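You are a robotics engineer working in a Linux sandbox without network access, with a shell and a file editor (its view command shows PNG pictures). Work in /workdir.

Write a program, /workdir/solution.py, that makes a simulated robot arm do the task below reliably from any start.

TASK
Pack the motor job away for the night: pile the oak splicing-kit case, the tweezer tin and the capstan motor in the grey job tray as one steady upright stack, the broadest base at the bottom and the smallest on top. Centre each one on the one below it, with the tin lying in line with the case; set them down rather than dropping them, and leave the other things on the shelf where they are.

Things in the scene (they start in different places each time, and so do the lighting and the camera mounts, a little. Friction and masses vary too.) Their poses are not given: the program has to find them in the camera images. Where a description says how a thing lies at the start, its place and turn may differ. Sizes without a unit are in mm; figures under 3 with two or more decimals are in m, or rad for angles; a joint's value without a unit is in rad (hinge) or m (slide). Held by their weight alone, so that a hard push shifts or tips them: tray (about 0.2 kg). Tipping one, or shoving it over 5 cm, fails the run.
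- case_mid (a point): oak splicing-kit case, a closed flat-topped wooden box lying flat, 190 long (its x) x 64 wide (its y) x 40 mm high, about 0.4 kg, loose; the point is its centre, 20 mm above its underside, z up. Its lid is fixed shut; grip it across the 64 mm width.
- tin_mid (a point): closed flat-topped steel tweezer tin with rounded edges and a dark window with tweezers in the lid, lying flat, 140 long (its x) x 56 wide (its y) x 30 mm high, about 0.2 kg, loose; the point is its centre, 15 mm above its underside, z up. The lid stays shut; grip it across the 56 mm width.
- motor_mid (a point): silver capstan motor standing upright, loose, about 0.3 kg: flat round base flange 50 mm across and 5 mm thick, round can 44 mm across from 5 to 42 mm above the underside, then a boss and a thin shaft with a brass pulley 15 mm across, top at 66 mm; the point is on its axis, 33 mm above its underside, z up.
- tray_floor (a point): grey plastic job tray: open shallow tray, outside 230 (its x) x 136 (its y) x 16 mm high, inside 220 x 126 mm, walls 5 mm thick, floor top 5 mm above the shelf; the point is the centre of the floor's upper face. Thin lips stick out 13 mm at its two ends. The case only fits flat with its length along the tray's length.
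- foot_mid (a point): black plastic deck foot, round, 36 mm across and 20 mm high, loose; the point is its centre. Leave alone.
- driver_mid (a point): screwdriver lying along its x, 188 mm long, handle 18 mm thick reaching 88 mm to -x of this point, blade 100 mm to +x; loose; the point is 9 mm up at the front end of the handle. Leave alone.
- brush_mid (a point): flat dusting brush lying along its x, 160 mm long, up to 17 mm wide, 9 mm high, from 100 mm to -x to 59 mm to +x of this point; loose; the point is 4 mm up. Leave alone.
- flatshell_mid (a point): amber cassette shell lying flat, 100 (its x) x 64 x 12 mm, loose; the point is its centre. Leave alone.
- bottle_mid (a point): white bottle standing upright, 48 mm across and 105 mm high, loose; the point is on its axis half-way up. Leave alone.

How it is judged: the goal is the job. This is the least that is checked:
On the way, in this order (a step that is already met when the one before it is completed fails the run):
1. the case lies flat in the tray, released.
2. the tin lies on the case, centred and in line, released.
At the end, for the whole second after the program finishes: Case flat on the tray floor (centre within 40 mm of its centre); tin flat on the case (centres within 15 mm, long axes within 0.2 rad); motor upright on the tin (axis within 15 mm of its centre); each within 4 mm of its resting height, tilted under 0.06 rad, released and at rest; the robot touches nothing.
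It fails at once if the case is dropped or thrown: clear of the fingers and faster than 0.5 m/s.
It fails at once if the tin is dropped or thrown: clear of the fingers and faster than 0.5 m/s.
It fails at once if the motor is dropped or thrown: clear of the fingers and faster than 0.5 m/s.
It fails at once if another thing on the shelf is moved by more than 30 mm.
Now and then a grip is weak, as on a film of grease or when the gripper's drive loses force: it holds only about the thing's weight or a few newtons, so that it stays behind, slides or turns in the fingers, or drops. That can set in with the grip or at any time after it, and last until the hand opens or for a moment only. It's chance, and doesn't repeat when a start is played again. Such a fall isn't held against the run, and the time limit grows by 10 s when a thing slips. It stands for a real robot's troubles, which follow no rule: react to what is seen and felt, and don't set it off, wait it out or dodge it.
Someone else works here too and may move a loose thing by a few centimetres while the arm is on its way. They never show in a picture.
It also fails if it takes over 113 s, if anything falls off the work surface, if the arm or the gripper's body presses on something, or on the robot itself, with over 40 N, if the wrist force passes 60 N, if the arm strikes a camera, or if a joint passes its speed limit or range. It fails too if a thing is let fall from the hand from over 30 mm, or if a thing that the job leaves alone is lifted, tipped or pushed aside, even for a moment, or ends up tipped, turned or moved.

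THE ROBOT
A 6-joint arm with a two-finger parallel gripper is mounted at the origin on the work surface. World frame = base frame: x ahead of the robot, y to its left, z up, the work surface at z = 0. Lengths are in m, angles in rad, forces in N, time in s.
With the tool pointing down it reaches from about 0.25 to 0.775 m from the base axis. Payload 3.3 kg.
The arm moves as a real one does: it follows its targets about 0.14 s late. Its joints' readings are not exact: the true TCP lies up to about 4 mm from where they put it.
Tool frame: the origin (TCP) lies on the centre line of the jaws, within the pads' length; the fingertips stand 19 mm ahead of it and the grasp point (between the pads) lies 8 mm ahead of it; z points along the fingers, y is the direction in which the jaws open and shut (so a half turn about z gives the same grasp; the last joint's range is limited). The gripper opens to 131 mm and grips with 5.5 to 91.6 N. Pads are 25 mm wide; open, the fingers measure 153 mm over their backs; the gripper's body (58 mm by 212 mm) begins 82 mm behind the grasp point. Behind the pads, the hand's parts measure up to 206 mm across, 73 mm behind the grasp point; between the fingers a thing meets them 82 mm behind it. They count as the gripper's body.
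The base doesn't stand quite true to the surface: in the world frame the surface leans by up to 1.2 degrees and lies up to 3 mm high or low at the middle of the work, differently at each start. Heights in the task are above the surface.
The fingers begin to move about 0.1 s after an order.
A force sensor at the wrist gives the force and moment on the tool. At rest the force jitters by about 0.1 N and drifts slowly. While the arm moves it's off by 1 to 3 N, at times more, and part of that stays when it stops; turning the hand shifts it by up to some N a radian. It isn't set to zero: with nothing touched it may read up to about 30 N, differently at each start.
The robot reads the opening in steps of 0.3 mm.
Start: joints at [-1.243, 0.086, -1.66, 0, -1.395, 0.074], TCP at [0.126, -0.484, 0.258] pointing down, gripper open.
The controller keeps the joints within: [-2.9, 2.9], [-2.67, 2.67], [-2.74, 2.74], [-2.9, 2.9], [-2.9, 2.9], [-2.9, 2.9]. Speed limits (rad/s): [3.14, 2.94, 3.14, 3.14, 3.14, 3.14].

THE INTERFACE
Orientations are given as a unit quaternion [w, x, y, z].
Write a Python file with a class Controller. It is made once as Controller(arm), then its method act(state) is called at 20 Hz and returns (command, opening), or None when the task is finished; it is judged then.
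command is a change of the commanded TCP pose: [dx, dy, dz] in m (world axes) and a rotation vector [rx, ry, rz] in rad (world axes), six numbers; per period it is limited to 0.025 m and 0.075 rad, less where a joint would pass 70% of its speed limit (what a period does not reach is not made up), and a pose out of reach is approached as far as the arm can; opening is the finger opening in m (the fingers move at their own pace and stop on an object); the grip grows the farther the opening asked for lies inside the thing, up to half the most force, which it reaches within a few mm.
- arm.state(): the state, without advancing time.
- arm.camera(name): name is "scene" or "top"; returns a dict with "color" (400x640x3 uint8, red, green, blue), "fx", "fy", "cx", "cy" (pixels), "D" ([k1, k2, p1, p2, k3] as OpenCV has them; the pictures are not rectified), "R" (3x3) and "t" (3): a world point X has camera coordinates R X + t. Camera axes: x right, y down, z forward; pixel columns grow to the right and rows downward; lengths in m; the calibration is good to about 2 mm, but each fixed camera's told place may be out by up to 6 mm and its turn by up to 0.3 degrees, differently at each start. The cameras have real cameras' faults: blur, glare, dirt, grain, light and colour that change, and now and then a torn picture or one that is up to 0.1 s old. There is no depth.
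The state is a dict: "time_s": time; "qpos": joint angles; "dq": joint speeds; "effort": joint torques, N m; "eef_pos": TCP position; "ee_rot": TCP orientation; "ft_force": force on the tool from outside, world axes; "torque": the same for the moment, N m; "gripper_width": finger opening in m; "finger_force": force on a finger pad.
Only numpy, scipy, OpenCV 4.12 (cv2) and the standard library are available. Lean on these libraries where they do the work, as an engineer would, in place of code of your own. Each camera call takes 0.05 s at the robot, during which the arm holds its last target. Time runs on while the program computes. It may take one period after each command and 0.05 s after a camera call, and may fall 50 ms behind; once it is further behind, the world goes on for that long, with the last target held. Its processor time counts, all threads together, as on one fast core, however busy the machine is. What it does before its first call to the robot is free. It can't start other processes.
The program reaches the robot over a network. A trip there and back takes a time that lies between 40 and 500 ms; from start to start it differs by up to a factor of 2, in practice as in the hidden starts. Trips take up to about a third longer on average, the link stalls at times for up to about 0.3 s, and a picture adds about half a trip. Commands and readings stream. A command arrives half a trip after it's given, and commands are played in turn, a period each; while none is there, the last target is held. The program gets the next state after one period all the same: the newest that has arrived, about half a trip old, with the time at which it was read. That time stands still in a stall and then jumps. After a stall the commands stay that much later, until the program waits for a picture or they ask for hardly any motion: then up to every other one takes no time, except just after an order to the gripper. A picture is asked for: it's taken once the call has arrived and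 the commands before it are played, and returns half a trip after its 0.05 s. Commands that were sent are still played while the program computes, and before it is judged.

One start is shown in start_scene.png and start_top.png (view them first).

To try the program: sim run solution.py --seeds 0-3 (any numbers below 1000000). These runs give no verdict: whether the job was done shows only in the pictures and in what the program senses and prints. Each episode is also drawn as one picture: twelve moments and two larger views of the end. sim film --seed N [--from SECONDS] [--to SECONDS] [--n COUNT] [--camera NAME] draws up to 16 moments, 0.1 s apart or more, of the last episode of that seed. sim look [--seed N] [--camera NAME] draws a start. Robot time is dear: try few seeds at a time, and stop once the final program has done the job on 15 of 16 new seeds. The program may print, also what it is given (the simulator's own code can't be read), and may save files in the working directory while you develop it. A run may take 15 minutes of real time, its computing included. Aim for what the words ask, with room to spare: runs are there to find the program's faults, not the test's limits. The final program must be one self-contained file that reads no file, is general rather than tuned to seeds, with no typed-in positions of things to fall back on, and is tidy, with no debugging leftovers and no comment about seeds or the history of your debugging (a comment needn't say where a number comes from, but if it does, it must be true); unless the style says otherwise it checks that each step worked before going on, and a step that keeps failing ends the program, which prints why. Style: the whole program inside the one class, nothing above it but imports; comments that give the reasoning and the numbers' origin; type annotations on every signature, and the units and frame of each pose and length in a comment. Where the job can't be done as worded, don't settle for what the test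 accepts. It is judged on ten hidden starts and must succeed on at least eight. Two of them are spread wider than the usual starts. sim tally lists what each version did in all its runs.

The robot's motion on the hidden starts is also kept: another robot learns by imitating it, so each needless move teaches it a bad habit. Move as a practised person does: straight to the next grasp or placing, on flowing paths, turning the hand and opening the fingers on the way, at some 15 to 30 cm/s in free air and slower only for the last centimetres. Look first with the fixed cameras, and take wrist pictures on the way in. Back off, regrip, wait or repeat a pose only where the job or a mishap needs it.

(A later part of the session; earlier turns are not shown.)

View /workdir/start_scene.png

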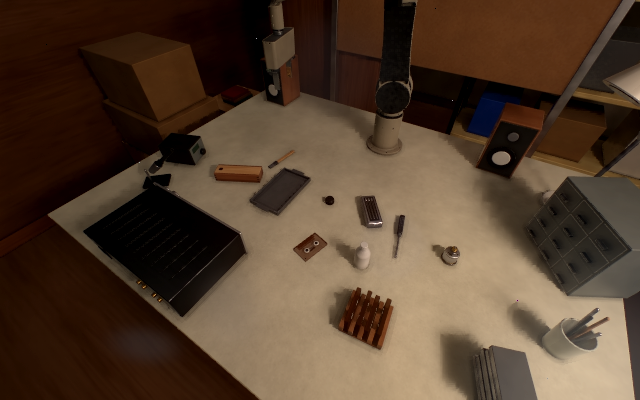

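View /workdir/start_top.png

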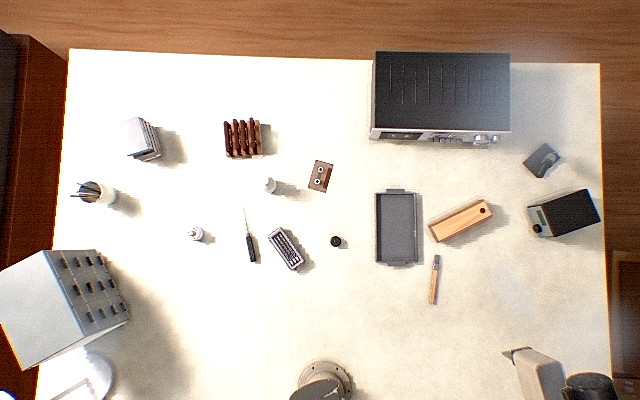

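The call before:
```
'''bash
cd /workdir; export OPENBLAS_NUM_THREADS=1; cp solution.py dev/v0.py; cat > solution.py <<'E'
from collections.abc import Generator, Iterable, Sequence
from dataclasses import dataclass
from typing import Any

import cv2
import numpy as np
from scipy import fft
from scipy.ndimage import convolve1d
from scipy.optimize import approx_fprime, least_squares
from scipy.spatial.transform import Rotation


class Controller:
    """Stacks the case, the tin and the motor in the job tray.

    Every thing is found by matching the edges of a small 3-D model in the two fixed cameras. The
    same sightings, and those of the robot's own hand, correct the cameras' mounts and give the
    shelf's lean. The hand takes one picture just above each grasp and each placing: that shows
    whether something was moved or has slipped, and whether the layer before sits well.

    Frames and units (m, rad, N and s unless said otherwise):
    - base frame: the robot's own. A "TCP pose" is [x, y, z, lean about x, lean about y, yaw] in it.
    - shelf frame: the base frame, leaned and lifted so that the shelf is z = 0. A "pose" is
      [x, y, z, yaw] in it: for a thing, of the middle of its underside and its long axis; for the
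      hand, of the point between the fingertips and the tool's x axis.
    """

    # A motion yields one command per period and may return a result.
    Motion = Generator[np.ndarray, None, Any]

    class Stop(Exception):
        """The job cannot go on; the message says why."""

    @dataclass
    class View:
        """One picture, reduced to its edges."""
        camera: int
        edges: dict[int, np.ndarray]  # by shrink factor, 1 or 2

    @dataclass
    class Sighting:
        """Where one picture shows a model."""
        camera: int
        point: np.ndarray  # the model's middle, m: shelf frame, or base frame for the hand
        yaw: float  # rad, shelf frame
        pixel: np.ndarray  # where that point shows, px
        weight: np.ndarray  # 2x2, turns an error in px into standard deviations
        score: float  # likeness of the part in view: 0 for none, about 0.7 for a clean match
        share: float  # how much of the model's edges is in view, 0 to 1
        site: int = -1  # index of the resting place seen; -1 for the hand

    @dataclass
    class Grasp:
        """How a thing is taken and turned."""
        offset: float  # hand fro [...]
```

```text
0 0 2.15 0 {} [[-0.0, 15.0, 10.0], [-0.0, 11.0, 13.0], [-0.0, 15.0, 13.0]]
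0 1 1.45 0 {} [[-0.0, 15.0, 10.0], [-0.0, 11.0, 13.0], [-0.0, 15.0, 13.0]]
1 0 1.58 0 {} [[-0.0, 15.0, 10.0], [-0.0, 11.0, 13.0], [-0.0, 15.0, 13.0]]
1 1 2.14 0 {} [[-0.0, 15.0, 10.0], [-0.0, 11.0, 13.0], [-0.0, 15.0, 13.0]]
2 0 2.02 0 {} [[-0.0, 15.0, 10.0], [-0.0, 11.0, 13.0], [-0.0, 15.0, 13.0]]
2 1 2.03 0 {} [[-0.0, 15.0, 10.0], [-0.0, 11.0, 13.0], [-0.0, 15.0, 13.0]]
3 0 2.55 0 {} [[-0.0, 15.0, 10.0], [-0.0, 11.0, 13.0], [-0.0, 15.0, 13.0]]
3 1 1.47 0 {} [[-0.0, 15.0, 10.0], [-0.0, 11.0, 13.0], [-0.0, 15.0, 13.0]]
4 0 1.8 0 {} [[-0.0, 15.0, 10.0], [-0.0, 11.0, 13.0], [-0.0, 15.0, 13.0]]
4 1 2.53 0 {} [[-0.0, 15.0, 10.0], [-0.0, 11.0, 13.0], [-0.0, 15.0, 13.0]]
5 0 2.16 0 {'tray': 5} [[-0.0, 15.0, 10.0], [-0.0, 11.0, 13.0], [-0.0, 15.0, 13.0]]
5 1 2.08 0 {'tray': 5} [[-0.0, 15.0, 10.0], [-0.0, 11.0, 13.0], [-0.0, 15.0, 13.0]]
6 0 1.69 0 {} [[-0.0, 15.0, 10.0], [-0.0, 11.0, 13.0], [-0.0, 15.0, 13.0]]
6 1 1.98 0 {} [[-0.0, 15.0, 10.0], [-0.0, 11.0, 13.0], [-0.0, 15.0, 13.0]]
7 0 2.08 0 {} [[-0.0, 15.0, 10.0], [-0.0, 11.0, 13.0], [-0.0, 15.0, 13.0]]
7 1 2.21 0 {} [[-0.0, 15.0, 10.0], [-0.0, 11.0, 13.0], [-0.0, 15.0, 13.0]]
8 0 2.15 0 {} [[-0.0, 15.0, 10.0], [-0.0, 11.0, 13.0], [-0.0, 15.0, 13.0]]
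8 1 2.36 0 {} [[-0.0, 15.0, 10.0], [-0.0, 11.0, 13.0], [-0.0, 15.0, 13.0]]
9 0 2.08 0 {} [[-0.0, 15.0, 10.0], [-0.0, 11.0, 13.0], [-0.0, 15.0, 13.0]]
9 1 2.15 0 {} [[-0.0, 15.0, 10.0], [-0.0, 11.0, 13.0], [-0.0, 15.0, 13.0]]
10 0 2.04 0 {} [[-0.0, 15.0, 10.0], [-0.0, 11.0, 13.0], [-0.0, 15.0, 13.0]]
10 1 2.1 0 {'driver': 659} [[-0.0, 15.0, 10.0], [-0.0, 11.0, 13.0], [-0.0, 15.0, 13.0]]
11 0 2.21 0 {} [[-0.0, 15.0, 10.0], [-0.0, 11.0, 13.0], [-0.0, 15.0, 13.0]]
11 1 2.18 0 {} [[-0.0, 15.0, 10.0], [-0.0, 11.0, 13.0], [-0.0, 15.0, 13.0]]
12 0 2.31 1 {'driver': 399, 'brush': None} [[-0.0, 23.0, 11.0], [-0.0, 11.0, 13.0], [-0.0, 15.0, -11.0]]
12 1 2.1 1 {'driver': 399, 'brush': None} [[-0.0, 23.0, 11.0], [-0.0, 11.0, 13.0], [-0.0, 15.0, -11.0]]
13 0 1.99 0 {} [[-0.0, 15.0, 10.0], [-0.0, 11.0, 13.0], [-0.0, 15.0, 13.0]]
13 1 1.68 0 {} [[-0.0, 15.0, 10.0], [-0.0, 11.0, 13.0], [-0.0, 15.0, 13.0]]
14 0 1.73 0 {} [[-0.0, 15.0, 10.0], [-0.0, 11.0, 13.0], [-0.0, 15.0, 13.0]]
14 1 2.13 0 {} [[-0.0, 15.0, 10.0], [-0.0, 11.0, 13.0], [-0.0, 15.0, 13.0]]
15 0 2.17 0 {} [[-0.0, 15.0, 10.0], [-0.0, 11.0, 13.0], [-0.0, 15.0, 13.0]]
15 1 2.16 0 {} [[-0.0, 15.0, 10.0], [-0.0, 11.0, 13.0], [-0.0, 15.0, 13.0]]
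16 0 2.15 0 {} [[-0.0, 15.0, 10.0], [-0.0, 11.0, 13.0], [-0.0, 15.0, 13.0]]
16 1 2.18 0 {} [[-0.0, 15.0, 10.0], [-0.0, 11.0, 13.0], [-0.0, 15.0, 13.0]]
17 0 2.29 1 {} [[-0.0, 15.0, 10.0], [-0.0, 11.0, 13.0], [-0.0, 15.0, 13.0]]
17 1 2.14 1 {} [[-0.0, 15.0, 10.0], [-0.0, 11.0, 13.0], [-0.0, 15.0, 13.0]]
18 0 2.01 0 {} [[-0.0, 15.0, 10.0], [-0.0, 11.0, 13.0], [-0.0, 15.0, 13.0]]
18 1 2.19 0 {} [[-0.0, 15.0, 10.0], [-0.0, 11.0, 13.0], [-0.0, 15.0, 13.0]]
19 0 2.09 0 {} [[-0.0, 15.0, 10.0], [-0.0, 11.0, 13.0], [-0.0, 15.0, 13.0]]
19 1 1.76 0 {} [[-0.0, 15.0, 10.0], [-0.0, 11.0, 13.0], [-0.0, 15.0, 13.0]]
```

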